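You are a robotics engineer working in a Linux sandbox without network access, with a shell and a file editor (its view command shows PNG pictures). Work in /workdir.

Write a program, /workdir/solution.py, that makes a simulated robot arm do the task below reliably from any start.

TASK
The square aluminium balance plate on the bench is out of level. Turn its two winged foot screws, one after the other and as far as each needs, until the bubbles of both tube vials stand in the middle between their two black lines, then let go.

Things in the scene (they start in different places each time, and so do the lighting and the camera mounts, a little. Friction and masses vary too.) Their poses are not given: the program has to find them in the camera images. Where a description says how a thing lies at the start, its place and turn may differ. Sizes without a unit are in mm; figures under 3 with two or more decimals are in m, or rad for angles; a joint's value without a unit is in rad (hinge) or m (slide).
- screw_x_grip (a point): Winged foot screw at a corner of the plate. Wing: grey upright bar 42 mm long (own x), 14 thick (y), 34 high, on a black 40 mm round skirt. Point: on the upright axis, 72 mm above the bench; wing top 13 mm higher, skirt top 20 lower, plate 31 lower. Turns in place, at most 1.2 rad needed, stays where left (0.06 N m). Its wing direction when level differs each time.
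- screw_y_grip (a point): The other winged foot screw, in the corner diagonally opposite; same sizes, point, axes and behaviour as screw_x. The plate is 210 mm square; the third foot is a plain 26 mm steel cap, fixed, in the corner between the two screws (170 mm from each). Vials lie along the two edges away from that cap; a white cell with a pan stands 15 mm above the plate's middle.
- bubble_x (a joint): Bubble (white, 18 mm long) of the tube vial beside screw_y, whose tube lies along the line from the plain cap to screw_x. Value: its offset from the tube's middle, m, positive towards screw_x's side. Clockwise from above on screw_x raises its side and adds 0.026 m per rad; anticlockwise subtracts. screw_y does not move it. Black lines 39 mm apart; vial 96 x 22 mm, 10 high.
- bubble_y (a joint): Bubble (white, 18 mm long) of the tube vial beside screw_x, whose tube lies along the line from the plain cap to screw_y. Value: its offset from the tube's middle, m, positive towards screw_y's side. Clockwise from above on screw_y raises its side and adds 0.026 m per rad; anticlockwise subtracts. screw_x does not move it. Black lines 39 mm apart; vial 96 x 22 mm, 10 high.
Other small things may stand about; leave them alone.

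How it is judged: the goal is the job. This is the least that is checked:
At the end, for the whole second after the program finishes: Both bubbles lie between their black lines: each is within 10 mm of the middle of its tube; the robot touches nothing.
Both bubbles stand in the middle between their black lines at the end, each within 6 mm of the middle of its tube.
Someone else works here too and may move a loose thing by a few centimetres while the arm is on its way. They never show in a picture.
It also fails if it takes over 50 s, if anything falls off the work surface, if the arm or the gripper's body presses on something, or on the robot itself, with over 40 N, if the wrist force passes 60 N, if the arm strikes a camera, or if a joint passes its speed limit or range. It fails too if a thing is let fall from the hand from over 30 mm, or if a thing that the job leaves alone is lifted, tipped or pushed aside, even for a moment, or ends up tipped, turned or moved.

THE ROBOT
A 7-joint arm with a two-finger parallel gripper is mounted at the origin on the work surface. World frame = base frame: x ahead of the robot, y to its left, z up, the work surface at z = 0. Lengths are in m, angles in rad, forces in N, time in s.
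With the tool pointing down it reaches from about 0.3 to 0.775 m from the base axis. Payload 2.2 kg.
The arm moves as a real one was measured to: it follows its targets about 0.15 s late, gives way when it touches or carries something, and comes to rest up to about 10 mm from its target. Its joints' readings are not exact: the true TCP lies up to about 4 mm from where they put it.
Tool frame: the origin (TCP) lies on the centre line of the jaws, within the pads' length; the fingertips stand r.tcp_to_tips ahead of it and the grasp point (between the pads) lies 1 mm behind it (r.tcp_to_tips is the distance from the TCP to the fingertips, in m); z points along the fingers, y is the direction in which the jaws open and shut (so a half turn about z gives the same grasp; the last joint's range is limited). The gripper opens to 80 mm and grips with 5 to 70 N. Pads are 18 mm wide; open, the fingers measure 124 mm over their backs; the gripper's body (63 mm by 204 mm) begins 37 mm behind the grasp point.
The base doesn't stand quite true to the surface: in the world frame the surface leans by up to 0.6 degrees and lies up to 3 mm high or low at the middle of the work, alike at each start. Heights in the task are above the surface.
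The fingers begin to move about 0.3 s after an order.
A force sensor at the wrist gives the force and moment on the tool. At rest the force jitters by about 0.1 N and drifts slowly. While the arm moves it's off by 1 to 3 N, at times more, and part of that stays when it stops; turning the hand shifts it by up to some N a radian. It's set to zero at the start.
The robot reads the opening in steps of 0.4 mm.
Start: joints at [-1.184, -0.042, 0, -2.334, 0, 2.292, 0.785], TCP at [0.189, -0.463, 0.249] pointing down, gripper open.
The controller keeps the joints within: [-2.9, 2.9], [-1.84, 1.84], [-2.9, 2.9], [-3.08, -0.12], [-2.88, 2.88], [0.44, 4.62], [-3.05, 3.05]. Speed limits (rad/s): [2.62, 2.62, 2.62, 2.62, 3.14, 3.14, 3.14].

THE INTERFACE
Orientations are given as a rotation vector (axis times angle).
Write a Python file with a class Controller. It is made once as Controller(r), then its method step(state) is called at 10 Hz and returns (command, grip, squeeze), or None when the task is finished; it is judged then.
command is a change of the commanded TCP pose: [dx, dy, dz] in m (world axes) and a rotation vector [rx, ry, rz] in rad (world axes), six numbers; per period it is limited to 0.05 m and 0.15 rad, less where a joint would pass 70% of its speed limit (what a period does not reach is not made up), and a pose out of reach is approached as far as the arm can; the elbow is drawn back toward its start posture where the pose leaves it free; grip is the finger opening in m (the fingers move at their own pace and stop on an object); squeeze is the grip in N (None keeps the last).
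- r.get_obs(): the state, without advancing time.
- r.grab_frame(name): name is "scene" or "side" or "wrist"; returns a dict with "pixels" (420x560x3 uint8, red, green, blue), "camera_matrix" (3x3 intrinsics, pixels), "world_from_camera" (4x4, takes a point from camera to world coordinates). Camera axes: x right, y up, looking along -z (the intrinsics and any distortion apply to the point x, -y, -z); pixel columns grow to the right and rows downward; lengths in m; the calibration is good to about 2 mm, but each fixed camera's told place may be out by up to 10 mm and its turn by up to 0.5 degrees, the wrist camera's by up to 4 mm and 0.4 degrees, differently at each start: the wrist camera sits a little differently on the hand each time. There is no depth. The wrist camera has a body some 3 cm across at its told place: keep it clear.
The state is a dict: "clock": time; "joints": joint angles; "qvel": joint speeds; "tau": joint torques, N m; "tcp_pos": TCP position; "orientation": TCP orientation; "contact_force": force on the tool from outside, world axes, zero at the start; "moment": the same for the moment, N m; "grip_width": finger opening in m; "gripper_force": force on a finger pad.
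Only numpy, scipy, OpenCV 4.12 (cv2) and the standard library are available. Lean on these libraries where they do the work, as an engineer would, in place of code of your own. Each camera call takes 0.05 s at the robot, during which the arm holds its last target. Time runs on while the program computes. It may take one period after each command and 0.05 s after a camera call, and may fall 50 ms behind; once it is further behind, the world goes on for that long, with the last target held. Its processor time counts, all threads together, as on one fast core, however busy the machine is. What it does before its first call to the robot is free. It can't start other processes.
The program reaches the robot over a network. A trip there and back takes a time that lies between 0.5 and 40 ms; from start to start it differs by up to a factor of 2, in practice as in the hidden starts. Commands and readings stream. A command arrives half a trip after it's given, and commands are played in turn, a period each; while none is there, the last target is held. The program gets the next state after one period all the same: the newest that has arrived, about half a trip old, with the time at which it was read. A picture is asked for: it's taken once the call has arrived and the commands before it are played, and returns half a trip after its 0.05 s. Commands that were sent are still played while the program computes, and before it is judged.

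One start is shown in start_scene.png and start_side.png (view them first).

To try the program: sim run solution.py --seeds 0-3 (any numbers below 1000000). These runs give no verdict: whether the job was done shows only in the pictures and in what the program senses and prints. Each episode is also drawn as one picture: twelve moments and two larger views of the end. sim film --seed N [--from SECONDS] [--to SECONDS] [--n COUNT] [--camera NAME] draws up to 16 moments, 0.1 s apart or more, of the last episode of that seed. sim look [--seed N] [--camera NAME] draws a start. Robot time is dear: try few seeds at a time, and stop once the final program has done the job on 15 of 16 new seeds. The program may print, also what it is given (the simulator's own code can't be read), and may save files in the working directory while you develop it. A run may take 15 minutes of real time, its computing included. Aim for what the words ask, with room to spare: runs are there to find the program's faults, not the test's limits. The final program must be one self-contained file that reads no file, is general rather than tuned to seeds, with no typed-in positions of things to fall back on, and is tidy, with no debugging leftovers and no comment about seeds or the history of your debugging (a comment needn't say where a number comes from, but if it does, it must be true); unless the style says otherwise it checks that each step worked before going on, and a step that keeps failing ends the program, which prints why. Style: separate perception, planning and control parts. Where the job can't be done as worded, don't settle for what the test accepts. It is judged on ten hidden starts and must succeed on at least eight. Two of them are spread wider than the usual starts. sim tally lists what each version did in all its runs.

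View /workdir/start_scene.png

View /workdir/start_side.png

```bash
cd /workdir; ls -la; sim --help; sim run --help; sim look --help; nproc; python3 -c "import cv2,scipy,numpy;print(cv2.__version__,scipy.__version__,numpy.__version__)"
```

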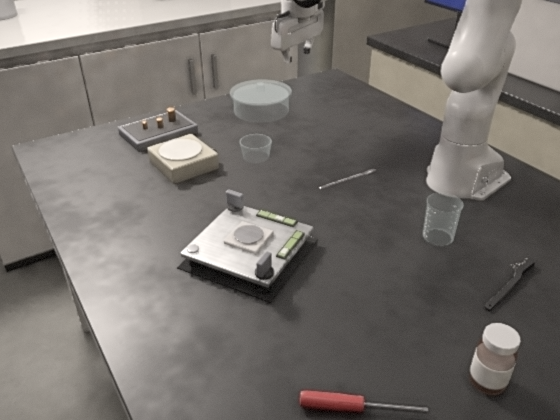

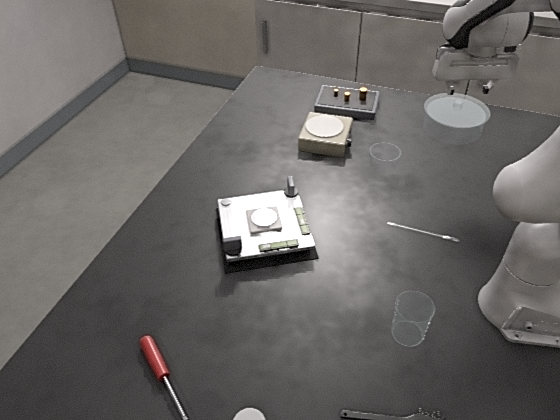

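```text
total 612
drwxr-xr-x  3 agent agent   4096 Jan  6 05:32 .
drwxr-xr-x 23 root  root    4096 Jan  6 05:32 ..
drwxr-xr-x  2 agent agent   4096 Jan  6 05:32 pics
-rw-r--r--  1 agent agent 292258 Jan  1  1970 start_scene.png
-rw-r--r--  1 agent agent 316899 Jan  1  1970 start_side.png
usage: sim [-h] {run,look,film,tally} ...

positional arguments:
  {run,look,film,tally}

options:
  -h, --help            show this help message and exit
usage: sim run [-h] [--seeds SEEDS] [--film] program

positional arguments:
  program

options:
  -h, --help     show this help message and exit
  --seeds SEEDS
  --film
usage: sim look [-h] [--seed SEED] [--camera CAMERA]

options:
  -h, --help       show this help message and exit
  --seed SEED
  --camera CAMERA
4
4.12.0 1.16.1 2.3.5
```

```bash
cd /workdir; for s in 1 2 3 4 5 6; do sim look --seed $s; done; sim look --seed 1 --camera wrist; ls pics; sim film --help
```

```text
picture: /workdir/pics/look_1.png
picture: /workdir/pics/look_2.png
picture: /workdir/pics/look_3.png
picture: /workdir/pics/look_4.png
picture: /workdir/pics/look_5.png
picture: /workdir/pics/look_6.png
picture: /workdir/pics/look_7.png
look_1.png
look_2.png
look_3.png
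look_4.png
look_5.png
look_6.png
look_7.png
usage: sim film [-h] [--seed SEED] [--from START] [--to STOP] [--n N]
                [--camera CAMERA]

options:
  -h, --help       show this help message and exit
  --seed SEED
  --from START
  --to STOP
  --n N
  --camera CAMERA
```

```bash
cd /workdir; python3 -c "
import cv2,numpy as np
I=[cv2.imread(f'pics/look_{i}.png') for i in range(1,8)]
print([i.shape for i in I])
cv2.imwrite('m.png',np.vstack([np.hstack(I[0:2]),np.hstack(I[2:4]),np.hstack(I[4:6])]))"
```

View /workdir/m.png

View /workdir/pics/look_7.png

```text
[(420, 560, 3), (420, 560, 3), (420, 560, 3), (420, 560, 3), (420, 560, 3), (420, 560, 3), (420, 560, 3)]
```

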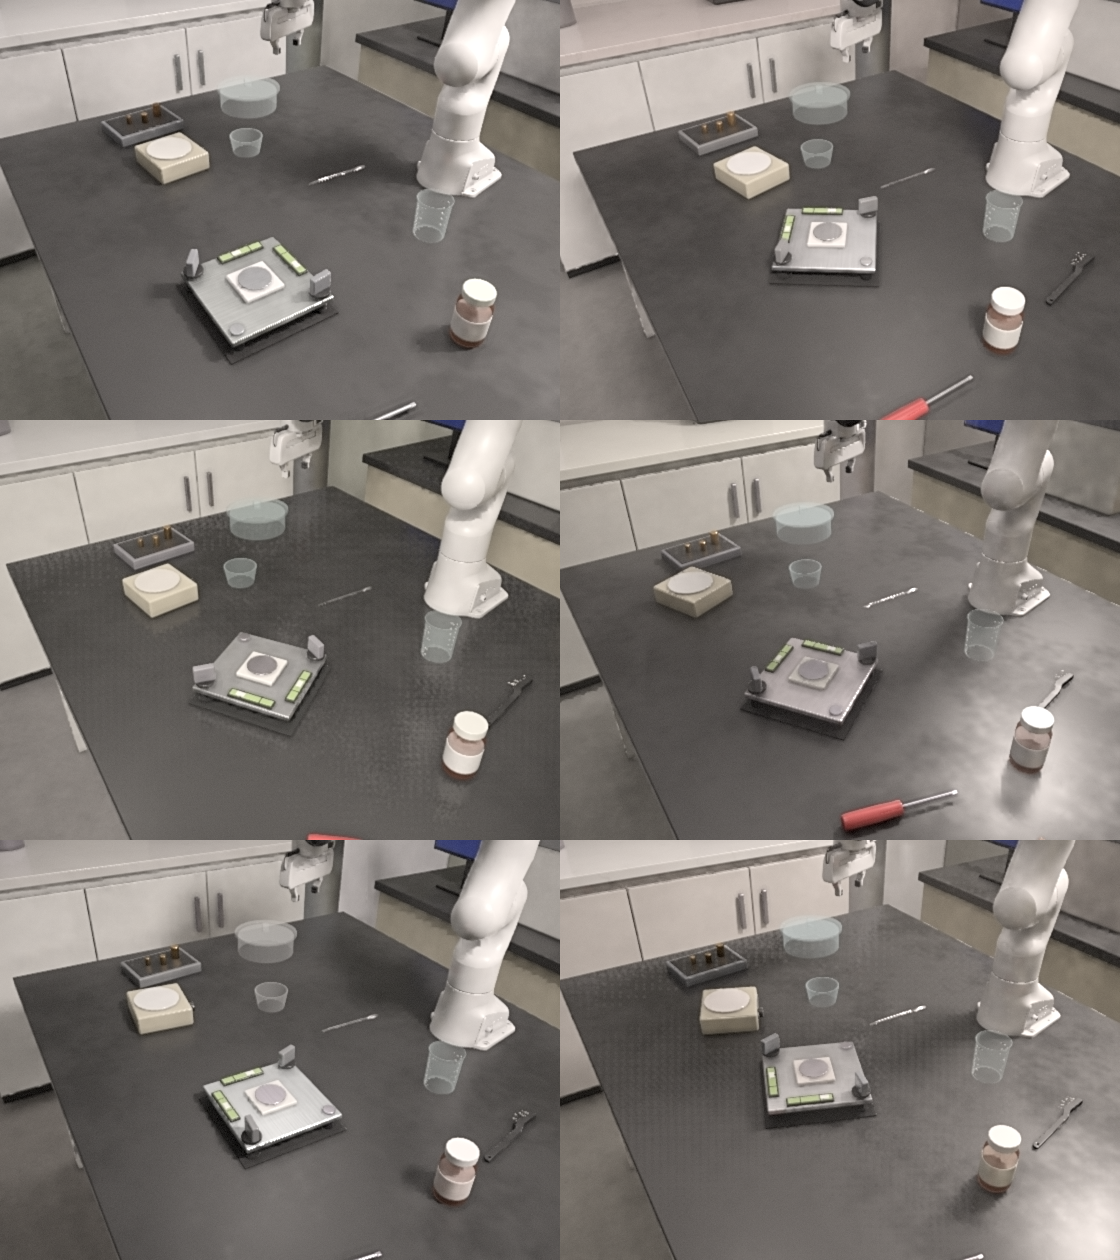

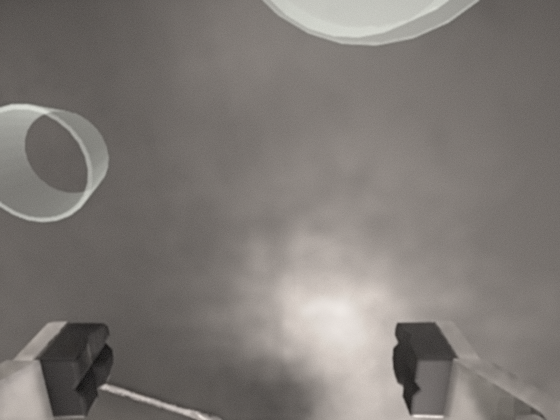

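```bash
cd /workdir; mkdir -p d; cat > probe0.py <<'E'
import numpy as np, pickle, time
class Controller:
    def __init__(s,r):
        s.r=r
    def step(s,st):
        np.set_printoptions(precision=4,suppress=True)
        print(st, s.r.tcp_to_tips, [a for a in dir(s.r) if a[0]!='_'])
        F={n:s.r.grab_frame(n) for n in('scene','side','wrist')}
        for n,f in F.items(): print(n,{k:v for k,v in f.items() if k!='pixels'})
        pickle.dump((st,F),open(f'/workdir/d/start_{time.time():.0f}.pk','wb'))
        return None
E
sim run probe0.py --seeds 1; ls d pics
```

```text
seed 1: ran (1.46 s)
  peaks (forces smoothed over 0.04 s; joint_speed as a share of its limit): {'wrist_N': 0.04, 'joint_speed': 0.0}
  printed:
    {'clock': 0.0, 'joints': array([-1.1841, -0.0426,  0.0001, -2.3373,  0.    ,  2.2923,  0.7854]), 'qvel': array([-0.0028,  0.0001,  0.0037,  0.0031,  0.0023,  0.0019,  0.0011]), 'tau': array([  0.0574, -26.8597,   0.0259,  21.4121,   0.4781,   2.4715,
             0.0402]), 'tcp_pos': array([ 0.1882, -0.462 ,  0.2483]), 'orientation': array([-2.6059,  1.7523,  0.0032]), 'contact_force': array([0., 0., 0.]), 'moment': array([ 0.0024, -0.0054,  0.0016]), 'gripper_force': 0.0, 'grip_width': 0.080514} 0.008 ['Unreachable', 'get_obs', 'grab_frame', 'tcp_to_tips']
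    scene {'camera_matrix': array([[541.7753,   0.    , 276.2815],
           [  0.    , 541.7753, 210.7555],
           [  0.    ,   0.    ,   1.    ]]), 'world_from_camera': array([[-0.8456, -0.2986,  0.4424,  1.0068],
           [ 0.5336, -0.4921,  0.6878,  0.7648],
           [ 0.0124,  0.8177,  0.5755,  0.7192],
           [ 0.    ,  0.    ,  0.    ,  1.    ]])}
    side {'camera_matrix': array([[500.2359,   0.    , 290.787 ],
           [  0.    , 500.2359, 213.4864],
           [  0.    ,   0.    ,   1.    ]]), 'world_from_camera': array([[-0.9539,  0.1988, -0.2249,  0.258 ],
           [-0.2999, -0.6596,  0.6891,  0.7769],
           [-0.0113,  0.7248,  0.6889,  0.885 ],
           [ 0.    ,  0.    ,  0.    ,  1.    ]])}
    wrist {'camera_matrix': array([[386.3712,   0.    , 280.2937],
           [  0.    , 386.3712, 207.9592],
           [  0.    ,   0.    ,   1.    ]]), 'world_from_camera': array([[-0.9262,  0.3566,  0.1227,  0.2107],
           [-0.3771, -0.8751, -0.3033, -0.5285],
           [-0.0008, -0.3272,  0.945 ,  0.3318],
           [ 0.    ,  0.    ,  0.    ,  1.    ]])}
1 run
d:
start_1799213608.pk

pics:
look_1.png
look_2.png
look_3.png
look_4.png
look_5.png
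look_6.png
look_7.png
```

```bash
cd /workdir; cat > t0.py <<'E'
import pickle,glob,cv2,numpy as np
st,F=pickle.load(open(glob.glob('d/start*')[0],'rb'))
out=[]
for n in('scene','side'):
    f=F[n];K=f['camera_matrix'];T=f['world_from_camera']@np.diag([1,-1,-1,1]);C=np.linalg.inv(T)
    P=K@C[:3]; H=np.c_[P[:,0],P[:,1],P[:,2]*.051+P[:,3]]@np.array([[.001,0,.25],[0,-.001,.4],[0,0,1]])
    w=cv2.warpPerspective(f['pixels'],H,(600,700),flags=cv2.WARP_INVERSE_MAP|cv2.INTER_LINEAR)
    im=w.astype(float); g=np.minimum(im[...,1]-im[...,2],3*(im[...,1]-im[...,0]))
    out.append(np.hstack([w[...,::-1],cv2.cvtColor(np.clip(g*4,0,255).astype('u1'),8)]))
cv2.imwrite('m.png',np.vstack(out))
E
python3 t0.py
```

View /workdir/m.png

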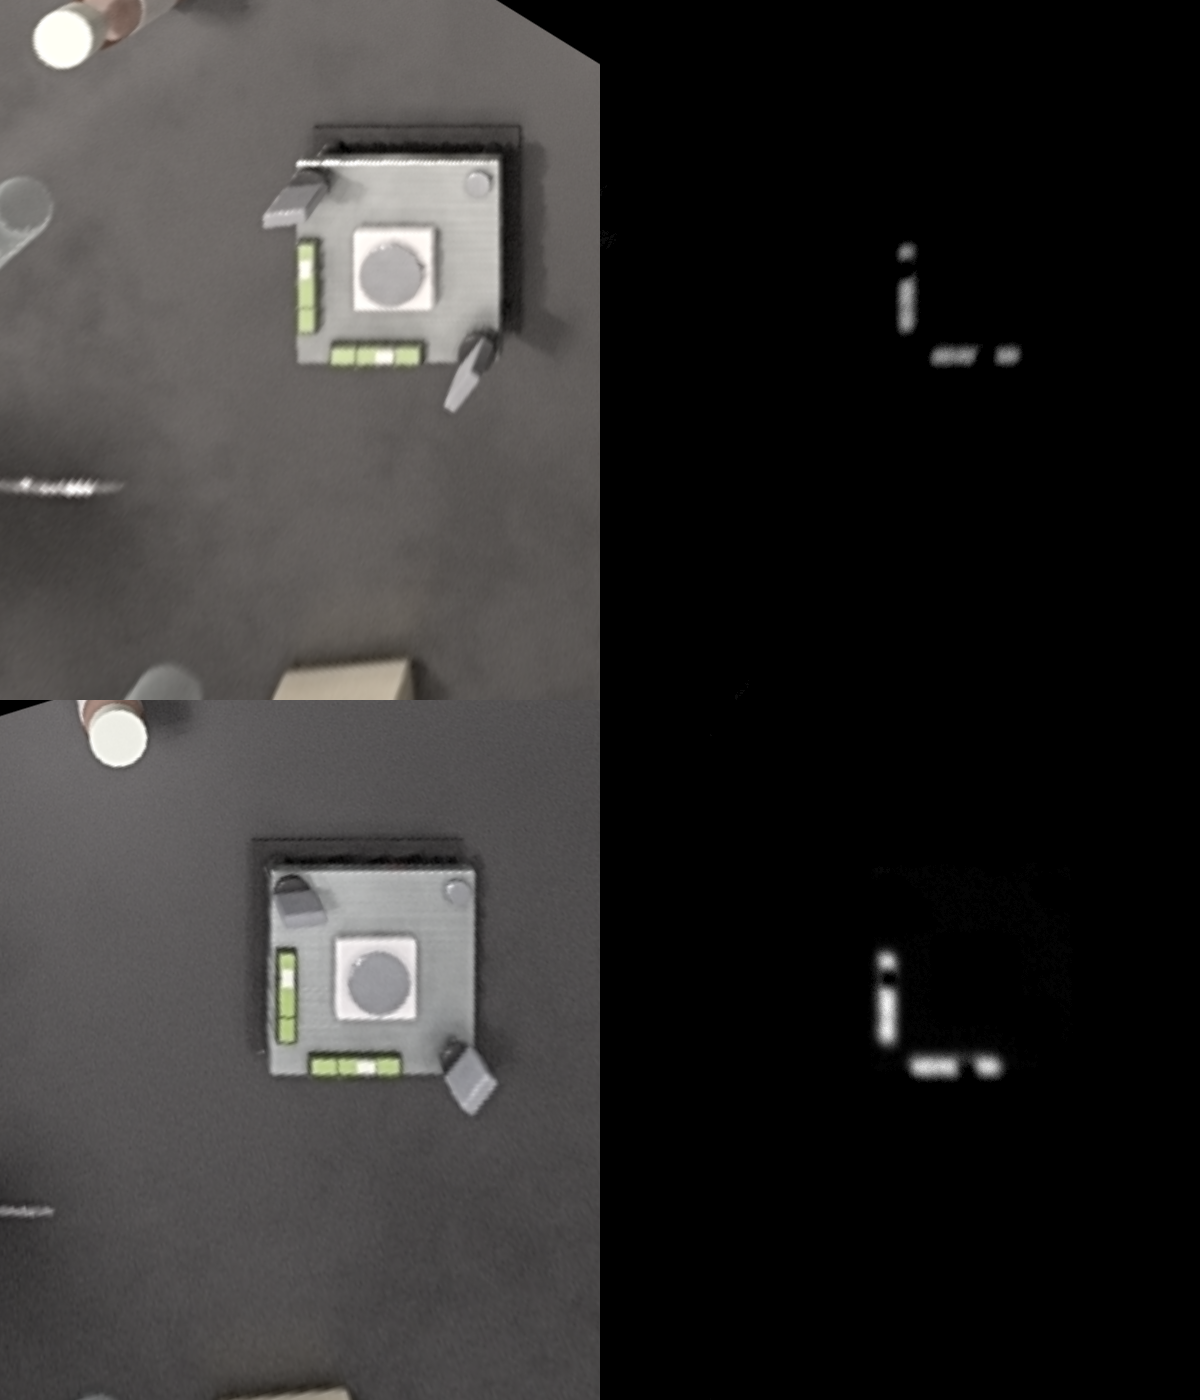

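```bash
cd /workdir; cat > probe1.py <<'E'
import numpy as np, pickle, time, cv2
from scipy.spatial.transform import Rotation as R
def rot(a): return np.array([[np.cos(a),-np.sin(a)],[np.sin(a),np.cos(a)]])
def coarse(f):
    K=f['camera_matrix'];C=np.linalg.inv(f['world_from_camera']@np.diag([1,-1,-1,1]))
    P=K@C[:3]; s=.004;H=np.c_[P[:,0],P[:,1],P[:,2]*.051+P[:,3]]@np.array([[s,0,.1],[0,s,-.55],[0,0,1]])
    im=f['pixels'].astype('f4'); g=np.clip(np.minimum(im[...,1]-im[...,2],3*(im[...,1]-im[...,0]))-8,0,30)
    w=cv2.warpPerspective(g,H,(220,275),flags=cv2.WARP_INVERSE_MAP|cv2.INTER_LINEAR)
    best=(0,)
    yy,xx=np.mgrid[-36:37,-36:37]*s
    for a in np.arange(0,6.28,.08):
        u=xx*np.cos(a)+yy*np.sin(a);v=-xx*np.sin(a)+yy*np.cos(a)
        t=((abs(u-.017)<.046)&(abs(v-.088)<.01))|((abs(v-.017)<.046)&(abs(u-.088)<.01))
        m=cv2.matchTemplate(w,t.astype('f4')/t.sum(),cv2.TM_CCORR);_,mx,_,l=cv2.minMaxLoc(m)
        if mx>best[0]:best=(mx,np.array([.1,-.55])+(np.array(l)+36)*s,a)
    return best
def down(y): return R.from_euler('z',y)*R.from_euler('x',np.pi)
class Controller:
    def __init__(s,r): s.r=r;s.g=s.run();s.log=[];s.w=.08
    def step(s,st):
        s.st=st
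        c=next(s.g,None)
        if c is None:
            pickle.dump(s.log,open(f'/workdir/d/p1_{time.time():.0f}.pk','wb'));return None
        return c,s.w,20
    def grab(s,n,tag):
        f=s.r.grab_frame(n);s.log.append((tag,s.st,f));return f
    def move(s,p,yaw):
        q=down(yaw);d=p-s.p;w=(q*s.q.inv()).as_rotvec()
        n=int(max(np.linalg.norm(d)/.025,np.linalg.norm(w)/.08,6))+1
        k=np.diff(.5-.5*np.cos(np.linspace(0,np.pi,n+1)))
        for a in k: yield np.r_[d*a,w*a]
        s.p=p;s.q=q
        for i in range(8):
            yield np.zeros(6)
            print(i,np.round(1e3*(s.st['tcp_pos']-p),1),np.round(1e3*(R.from_rotvec(s.st['orientation'])*q.inv()).as_rotvec()),s.st['contact_force'].round(1)) if i in(1,3,7) else 0
    def run(s):
        s.p=s.st['tcp_pos'].copy();s.q=R.from_rotvec(s.st['orientation'])
        A=[coarse(s.grab(n,n)) for n in('scene','side')];print(A)
        _,c,a=max(A,key=lambda x:x[0])
        y=np.arctan2(c[1],c[0])
        yield from s.move(np.r_[c+rot(y)@[.02,0],.34],y);s.grab('wrist','survey')
        for k in(1,-1):
            p=c+rot(a)@[.085*k,-.085*k]
            yield from s.move(np.r_[p,.15],y);s.grab('wrist','hover')
            yield from s.move(np.r_[p,.125],y+1.2);s.grab('wrist','hover')
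E
sim run probe1.py --seeds 0-3; cat > t1.py <<'E'
import pickle,glob,cv2,numpy as np
L=[pickle.load(open(f,'rb')) for f in sorted(glob.glob('d/p1*'))]
cv2.imwrite('m.png',np.vstack([np.hstack([l[i][2]['pixels'][...,::-1] for i in(2,3,6)]) for l in L]))
E
python3 t1.py
```

View /workdir/m.png

```text
seed 0: stopped at 0.05 s: the program stopped with an error, or used up its computing time (0.05 s)
  peaks (forces smoothed over 0.04 s; joint_speed as a share of its limit): {'wrist_N': 0.02, 'joint_speed': 0.0}
  printed:
    Traceback (most recent call last):
      File "/workdir/probe1.py", line 22, in step
        c=next(s.g,None)
      File "/workdir/probe1.py", line 39, in run
        A=[coarse(s.grab(n,n)) for n in('scene','side')];print(A)
           ~~~~~~^^^^^^^^^^^^^
      File "/workdir/probe1.py", line 14, in coarse
        m=cv2.matchTemplate(w,t.astype('f4')/t.sum(),cv2.TM_CCORR);_,mx,_,l=cv2.minMaxLoc(m)
    cv2.error: OpenCV(4.12.0) /io/opencv/modules/imgproc/src/templmatch.cpp:1168: error: (-215:Assertion failed) (depth == CV_8U || depth == CV_32F) && type == _templ.type() && _img.dims() <= 2 in function 'matchTemplate'
seed 1: stopped at 0.05 s: the program stopped with an error, or used up its computing time (0.05 s)
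  peaks (forces smoothed over 0.04 s; joint_speed as a share of its limit): {'wrist_N': 0.02, 'joint_speed': 0.0}
  printed:
    Traceback (most recent call last):
      File "/workdir/probe1.py", line 22, in step
        c=next(s.g,None)
      File "/workdir/probe1.py", line 39, in run
        A=[coarse(s.grab(n,n)) for n in('scene','side')];print(A)
           ~~~~~~^^^^^^^^^^^^^
      File "/workdir/probe1.py", line 14, in coarse
        m=cv2.matchTemplate(w,t.astype('f4')/t.sum(),cv2.TM_CCORR);_,mx,_,l=cv2.minMaxLoc(m)
    cv2.error: OpenCV(4.12.0) /io/opencv/modules/imgproc/src/templmatch.cpp:1168: error: (-215:Assertion failed) (depth == CV_8U || depth == CV_32F) && type == _templ.type() && _img.dims() <= 2 in function 'matchTemplate'
seed 2: stopped at 0.05 s: the program stopped with an error, or used up its computing time (0.05 s)
  peaks (forces smoothed over 0.04 s; joint_speed as a share of its limit): {'wrist_N': 0.02, 'joint_speed': 0.0}
  printed:
    Traceback (most recent call last):
      File "/workdir/probe1.py", line 22, in step
        c=next(s.g,None)
      File "/workdir/probe1.py", line 39, in run
        A=[coarse(s.grab(n,n)) for n in('scene','side')];print(A)
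           ~~~~~~^^^^^^^^^^^^^
      File "/workdir/probe1.py", line 14, in coarse
        m=cv2.matchTemplate(w,t.astype('f4')/t.sum(),cv2.TM_CCORR);_,mx,_,l=cv2.minMaxLoc(m)
    cv2.error: OpenCV(4.12.0) /io/opencv/modules/imgproc/src/templmatch.cpp:1168: error: (-215:Assertion failed) (depth == CV_8U || depth == CV_32F) && type == _templ.type() && _img.dims() <= 2 in function 'matchTemplate'
seed 3: stopped at 0.05 s: the program stopped with an error, or used up its computing time (0.05 s)
  peaks (forces smoothed over 0.04 s; joint_speed as a share of its limit): {'wrist_N': 0.02, 'joint_speed': 0.0}
  printed:
    Traceback (most recent call last):
      File "/workdir/probe1.py", line 22, in step
        c=next(s.g,None)
      File "/workdir/probe1.py", line 39, in run
        A=[coarse(s.grab(n,n)) for n in('scene','side')];print(A)
           ~~~~~~^^^^^^^^^^^^^
      File "/workdir/probe1.py", line 14, in coarse
        m=cv2.matchTemplate(w,t.astype('f4')/t.sum(),cv2.TM_CCORR);_,mx,_,l=cv2.minMaxLoc(m)
    cv2.error: OpenCV(4.12.0) /io/opencv/modules/imgproc/src/templmatch.cpp:1168: error: (-215:Assertion failed) (depth == CV_8U || depth == CV_32F) && type == _templ.type() && _img.dims() <= 2 in function 'matchTemplate'
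4 run
Traceback (most recent call last):
  File "/workdir/t1.py", line 3, in <module>
    cv2.imwrite('m.png',np.vstack([np.hstack([l[i][2]['pixels'][...,::-1] for i in(2,3,6)]) for l in L]))
                        ~~~~~~~~~^^^^^^^^^^^^^^^^^^^^^^^^^^^^^^^^^^^^^^^^^^^^^^^^^^^^^^^^^^^^^^^^^^^^^^^
ValueError: need at least one array to concatenate
```

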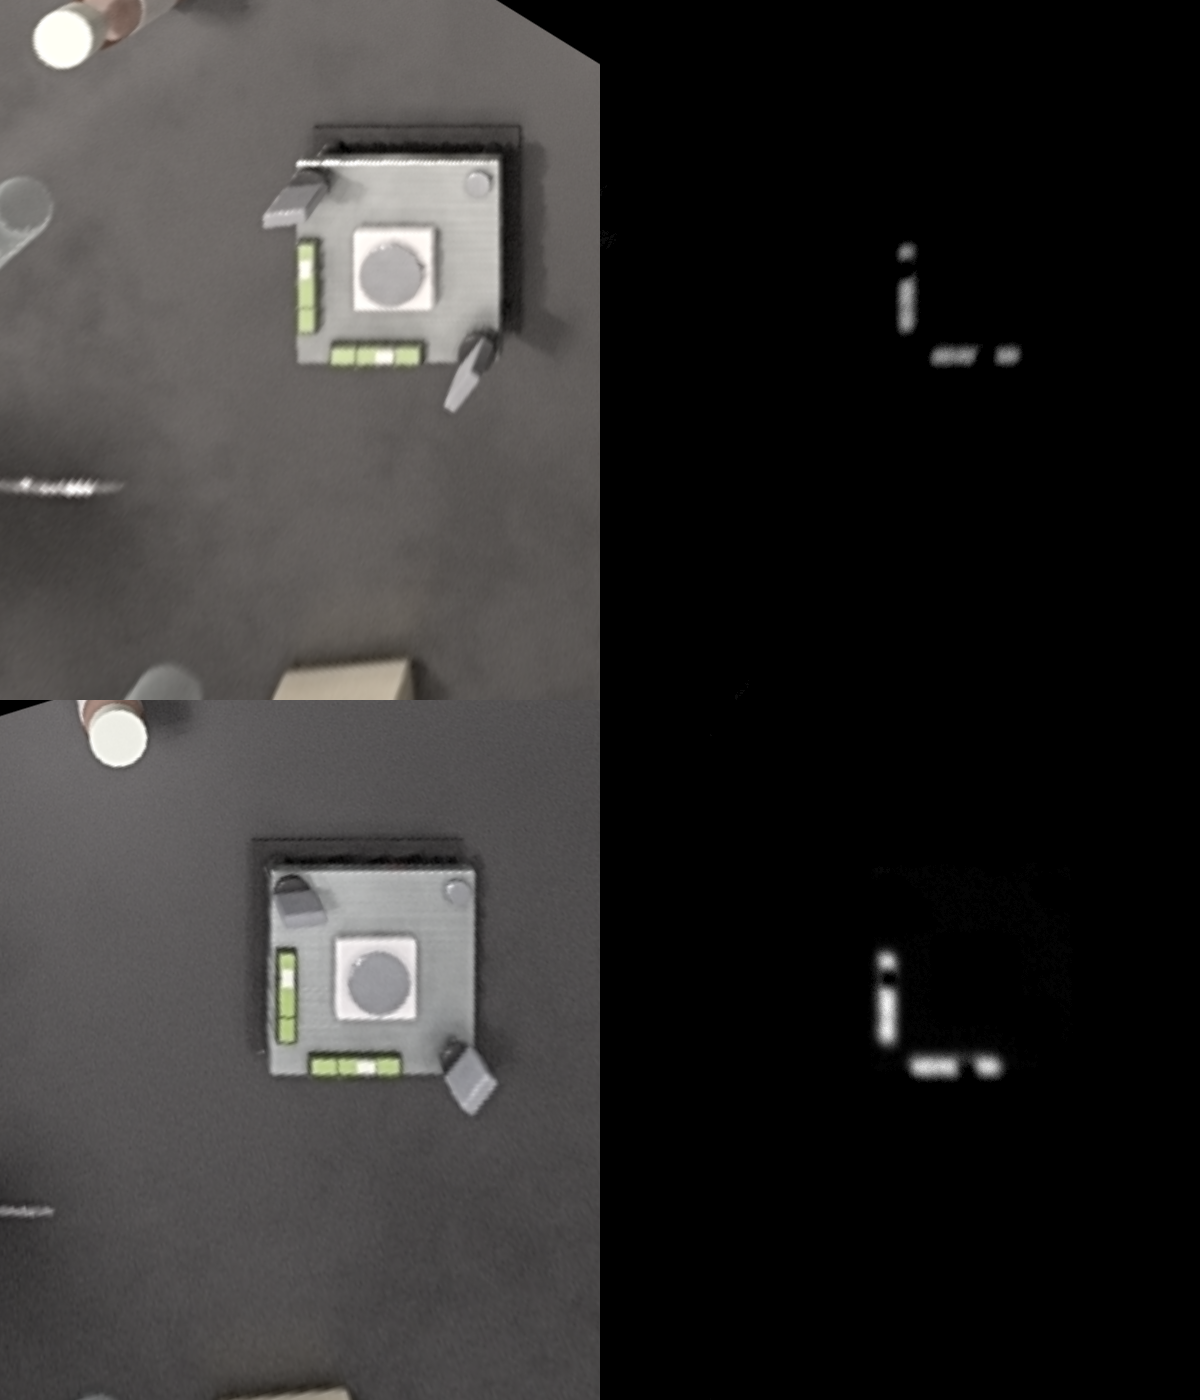

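```bash
cd /workdir; sed -i "s|t.astype('f4')/t.sum()|(t/t.sum()).astype('f4')|" probe1.py; python3 -c "
import probe1,pickle,glob
st,F=pickle.load(open(glob.glob('d/start*')[0],'rb'));print(probe1.coarse(F['side']))" && sim run probe1.py --seeds 0-3 && python3 t1.py
```

View /workdir/m.png

```text
(19.674072265625, array([0.624, 0.122]), np.float64(3.12))
seed 0: ran (14.17 s)
  peaks (forces smoothed over 0.04 s; joint_speed as a share of its limit): {'wrist_N': 1.79, 'joint_speed': 0.39}
  printed:
    [(12.45215129852295, array([0.56 , 0.046]), np.float64(3.84)), (14.821577072143555, array([0.56 , 0.062]), np.float64(3.7600000000000002))]
    1 [-2.2  0.1 -1.3] [ 16. -21.  -4.] [-2.5 -1.8  0. ]
    3 [-1.9 -0.9 -1.2] [ 14. -18.  -6.] [-2.6 -1.4 -0. ]
    7 [-1.5 -1.1 -1.5] [  9. -18.  -6.] [-2.8 -1.  -0.3]
    1 [-0.6 -1.9 -6.7] [-4. 31. 16.] [-2.7 -1.5 -0.6]
    3 [ 1.1 -2.7 -3.6] [-5. 23. 15.] [-2.5 -1.4 -0.2]
    7 [ 1.  -2.7 -3.5] [-6. 23. 15.] [-2.7 -1.5  0. ]
    1 [-3.3 -2.2  2.9] [ -1.  18. -27.] [-1.9 -3.7  0. ]
    3 [-3.2 -2.1  2.9] [ -2.  17. -18.] [-2.3 -3.6 -0.1]
    7 [-3.2 -2.3  2.8] [ -3.  17. -15.] [-2.1 -3.7  0. ]
    1 [-3.3 -3.4  0.7] [ -5. -20.  27.] [-2.1 -1.4  0. ]
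    3 [-2.8 -3.3  0.8] [ -5. -17.  17.] [-2.6 -1.4  0.1]
    7 [-2.8 -3.3  0.9] [ -5. -17.  13.] [-2.5 -1.5  0.1]
    1 [-7.1 -1.   2.5] [  2.  14. -30.] [-2.4 -3.9  0.5]
    3 [-6.9 -1.   2.7] [  2.  14. -20.] [-2.6 -3.4  0. ]
    7 [-6.9 -1.2  2.7] [  2.  14. -15.] [-2.  -3.1  0.2]
seed 1: ran (14.17 s)
  peaks (forces smoothed over 0.04 s; joint_speed as a share of its limit): {'wrist_N': 1.76, 'joint_speed': 0.38}
  printed:
    [(11.132820129394531, array([0.644, 0.134]), np.float64(3.12)), (19.674072265625, array([0.624, 0.122]), np.float64(3.12))]
    1 [-3.  -0.3 -1.5] [ 15. -17. -19.] [ 0.4  2.  -0.1]
    3 [-1.8 -2.  -1.3] [  6. -17. -17.] [ 0.4  2.2 -0. ]
    7 [-0.3 -3.3 -2.3] [-10. -20. -13.] [ 0.1  2.2 -0. ]
    1 [-4.3 -1.3 -1.4] [ 2. 27. 11.] [0.5 1.6 0.4]
    3 [-2.5 -3.4 -1.6] [-1. 21.  8.] [0.5 1.8 0. ]
    7 [-2.1 -3.6 -2.5] [-10.  17.  10.] [ 0.2  2.3 -0.1]
    1 [-3.8 -2.6  2.8] [ -4.  19. -32.] [-1.2  2.5  0.3]
    3 [-3.7 -2.5  2.8] [ -4.  18. -19.] [-0.8  3.   0.2]
    7 [-3.  -3.8  2.3] [ -9.  15. -12.] [-0.9  2.9  0. ]
    1 [-3.8 -3.6  1. ] [-14. -19.  27.] [0.7 2.2 0.2]
    3 [-3.2 -3.4  1.1] [-14. -17.  17.] [0.5 2.  0.1]
    7 [-3.3 -2.   0.9] [ -8. -16.  13.] [0.4 2.1 0.1]
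    1 [-7.1 -0.8  2.4] [  2.  13. -31.] [-1.1  3.1  0.5]
    3 [-7.  -0.9  2.6] [  2.  13. -20.] [-1.2  2.8  0.4]
    7 [-7.  -1.1  2.6] [  2.  13. -15.] [-1.1  3.1  0.3]
seed 2: ran (13.97 s)
  peaks (forces smoothed over 0.04 s; joint_speed as a share of its limit): {'wrist_N': 1.77, 'joint_speed': 0.4}
  printed:
    [(6.080315113067627, array([0.568, 0.01 ]), np.float64(4.08)), (14.829524040222168, array([ 0.568, -0.002]), np.float64(4.08))]
    1 [-2.2  0.7 -1.2] [ 13. -22.  -5.] [-0.2  0.8 -0.4]
    3 [-1.9 -0.6 -1.1] [ 11. -20.  -7.] [0.1 0.4 0.2]
    7 [-1.5 -0.8 -1.4] [  7. -19.  -8.] [-0.1  0.4 -0. ]
    1 [-0.5 -2.1 -7. ] [ -3.  32. -11.] [-0.3  0.6  0.1]
    3 [ 1.1 -2.  -3.4] [ -6.  23. -10.] [ 0.6  0.6 -0.2]
    7 [ 0.6 -2.2 -3.4] [ -7.  23. -10.] [ 0.1  0.6 -0.1]
    1 [-3.4 -1.8  2.9] [ -2.  18. -23.] [-0.4  0.7  0.4]
    3 [-3.4 -1.7  2.9] [ -3.  18. -14.] [-0.7  0.9  0.4]
    7 [-3.4 -1.8  2.8] [ -4.  18. -11.] [-1.   0.9 -0. ]
    1 [-3.6 -2.7  0.6] [ -5. -20.  27.] [0.5 0.2 0. ]
    3 [-3.  -2.6  0.8] [ -5. -17.  18.] [-0.3  0.3  0.1]
    7 [-3.  -2.6  0.9] [ -5. -17.  15.] [-0.1  0.7 -0.1]
    1 [-7.  -0.7  2.5] [  2.  13. -30.] [-0.7  0.7  0.5]
    3 [-6.9 -0.7  2.6] [  2.  13. -19.] [-0.3  0.6 -0.1]
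    7 [-6.9 -1.2  2.6] [  1.  13. -14.] [-0.7  0.3 -0.2]
seed 3: ran (14.07 s)
  peaks (forces smoothed over 0.04 s; joint_speed as a share of its limit): {'wrist_N': 1.89, 'joint_speed': 0.38}
  printed:
    [(12.053691864013672, array([0.6  , 0.034]), np.float64(0.64)), (20.67334747314453, array([0.588, 0.03 ]), np.float64(0.56))]
    1 [-2.4  0.4 -1.3] [ 15. -21.  -9.] [-0.6 -0.1 -0.4]
    3 [-2.  -0.8 -1.2] [ 11. -19. -11.] [-0.8 -0.2 -0.4]
    7 [-1.3 -1.4 -1.7] [  3. -18. -12.] [-0.9 -0.1 -0.3]
    1 [-7.1 -0.7 -4. ] [ 16.  10. -20.] [-0.2  0.4 -1.4]
    3 [-3.2 -0.2 -0.2] [  9.   0. -16.] [-0.6  0.1 -0.1]
    7 [-3.4 -2.2 -1.2] [ -5.   1. -12.] [-0.4  0.1 -0.1]
    1 [-6.5 -0.6  2.7] [  0.  19. -28.] [-0.7 -0.6 -0.5]
    3 [-6.3 -0.8  2.7] [  0.  18. -17.] [-0.9 -0.1 -0.4]
    7 [-6.1 -2.5  1.9] [ -5.  17. -11.] [-0.8 -0.6  0.1]
    1 [ 0.1 -2.4 -2.6] [-9. 25. 28.] [-0.8 -0.2  0.3]
    3 [ 0.1 -2.8 -2.5] [-9. 23. 19.] [-0.7  0.2 -0.1]
    7 [ 0.2 -2.8 -2.5] [-9. 23. 17.] [-0.7 -0.1 -0.1]
    1 [-3.4 -1.2  2.9] [ -2.  18. -27.] [-0.8 -0.2  0.2]
    3 [-3.4 -1.2  2.9] [ -1.  18. -18.] [-0.8 -0.3 -0.2]
    7 [-3.4 -1.2  2.9] [ -1.  18. -16.] [-0.9 -0.3 -0.1]
seed 0 drawn, picture: /workdir/pics/film_9_0.png
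seed 1 drawn, picture: /workdir/pics/film_9_1.png
seed 2 drawn, picture: /workdir/pics/film_9_2.png
seed 3 drawn, picture: /workdir/pics/film_9_3.png
4 run
```

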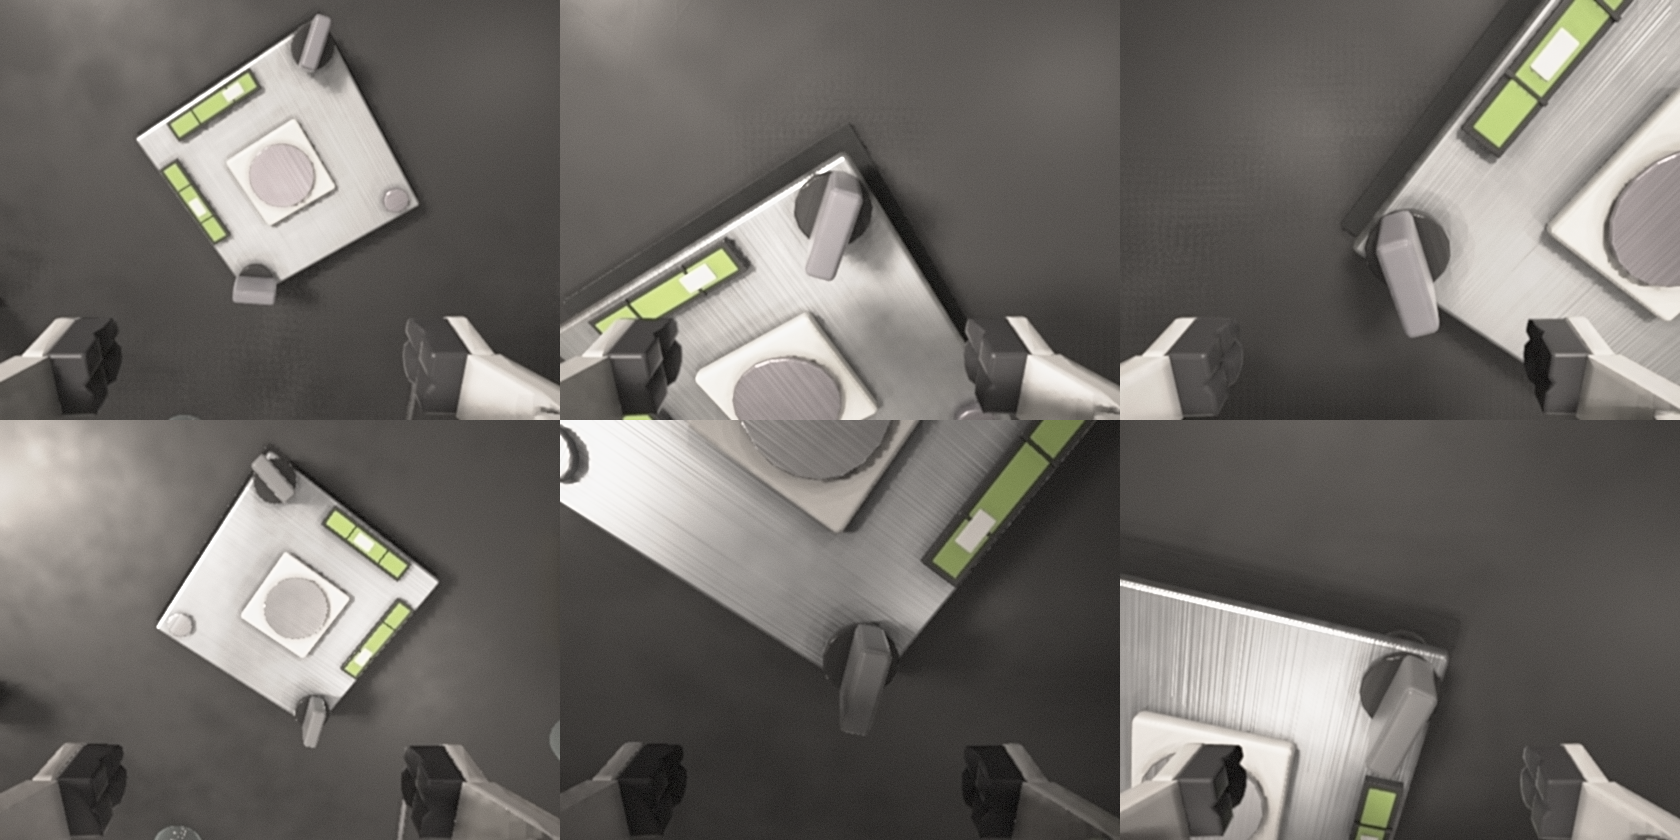

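```bash
cd /workdir; cat > t2.py <<'E'
import pickle,glob,cv2,numpy as np,probe1
from scipy.spatial.transform import Rotation as R
L=[pickle.load(open(f,'rb')) for f in sorted(glob.glob('d/p1*'))]
out=[]
for l in L:
    for tag,st,f in l[2:]:
        Rt=R.from_rotvec(st['orientation']).as_matrix();T=f['world_from_camera']
        print((Rt.T@(T[:3,3]-st['tcp_pos'])*1e3).round(1),R.from_matrix(Rt.T@T[:3,:3]).as_euler('xyz',degrees=True).round(2),st['joints'].round(2))
    f=l[2][2];_,c,a=probe1.coarse(f);print(c,a)
    P=f['camera_matrix']@np.linalg.inv(f['world_from_camera']@np.diag([1,-1,-1,1]))[:3]
    A=np.eye(3);A[:2,:2]=probe1.rot(a);A[:2,2]=c;s=1/3000
    H=np.c_[P[:,0],P[:,1],P[:,2]*.051+P[:,3]]@A@np.array([[s,0,-.14],[0,-s,.14],[0,0,1]])
    out.append(cv2.warpPerspective(f['pixels'],H,(840,840),flags=cv2.WARP_INVERSE_MAP|cv2.INTER_CUBIC)[...,::-1])
cv2.imwrite('m.png',np.hstack(out))
E
python3 t2.py
```

View /workdir/m.png

```text
[ 70.    4.2 -83.7] [ 1.6104e+02 -4.0000e-02  9.0010e+01] [-0.25  0.17  0.32 -1.84 -0.06  2.01  0.83]
[ 70.    4.2 -83.7] [ 1.6104e+02 -5.0000e-02  9.0010e+01] [-0.1   0.67  0.13 -1.56 -0.11  2.23  0.81]
[ 70.    4.2 -83.7] [ 1.6104e+02 -4.0000e-02  9.0010e+01] [-0.13  0.71  0.16 -1.56 -0.14  2.24 -0.37]
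[ 70.    4.2 -83.7] [ 1.6104e+02 -4.0000e-02  9.0010e+01] [ 0.14  0.1  -0.02 -2.47 -0.01  2.55  0.84]
[ 70.    4.2 -83.7] [ 1.6104e+02 -4.0000e-02  9.0010e+01] [ 0.08  0.14  0.03 -2.49 -0.01  2.61 -0.33]
[0.592 0.026] 0.64
[ 70.    4.2 -83.7] [ 1.6104e+02 -4.0000e-02  9.0010e+01] [-0.32  0.1   0.32 -1.92 -0.03  2.04  0.81]
[ 69.9   4.2 -83.7] [ 1.6104e+02 -4.0000e-02  9.0010e+01] [-0.21  0.05  0.16 -2.55 -0.03  2.57  0.77]
[ 69.9   4.2 -83.7] [ 1.6104e+02 -4.0000e-02  9.0010e+01] [-0.16  0.09  0.11 -2.57 -0.03  2.64 -0.43]
[ 70.    4.2 -83.7] [ 1.6104e+02 -4.0000e-02  9.0010e+01] [ 0.06  0.6  -0.05 -1.68  0.03  2.29  0.78]
[ 70.    4.2 -83.7] [ 1.6104e+02 -4.0000e-02  9.0010e+01] [-0.07  0.64  0.11 -1.67 -0.09  2.29 -0.32]
[ 0.556 -0.022] 4.08
```

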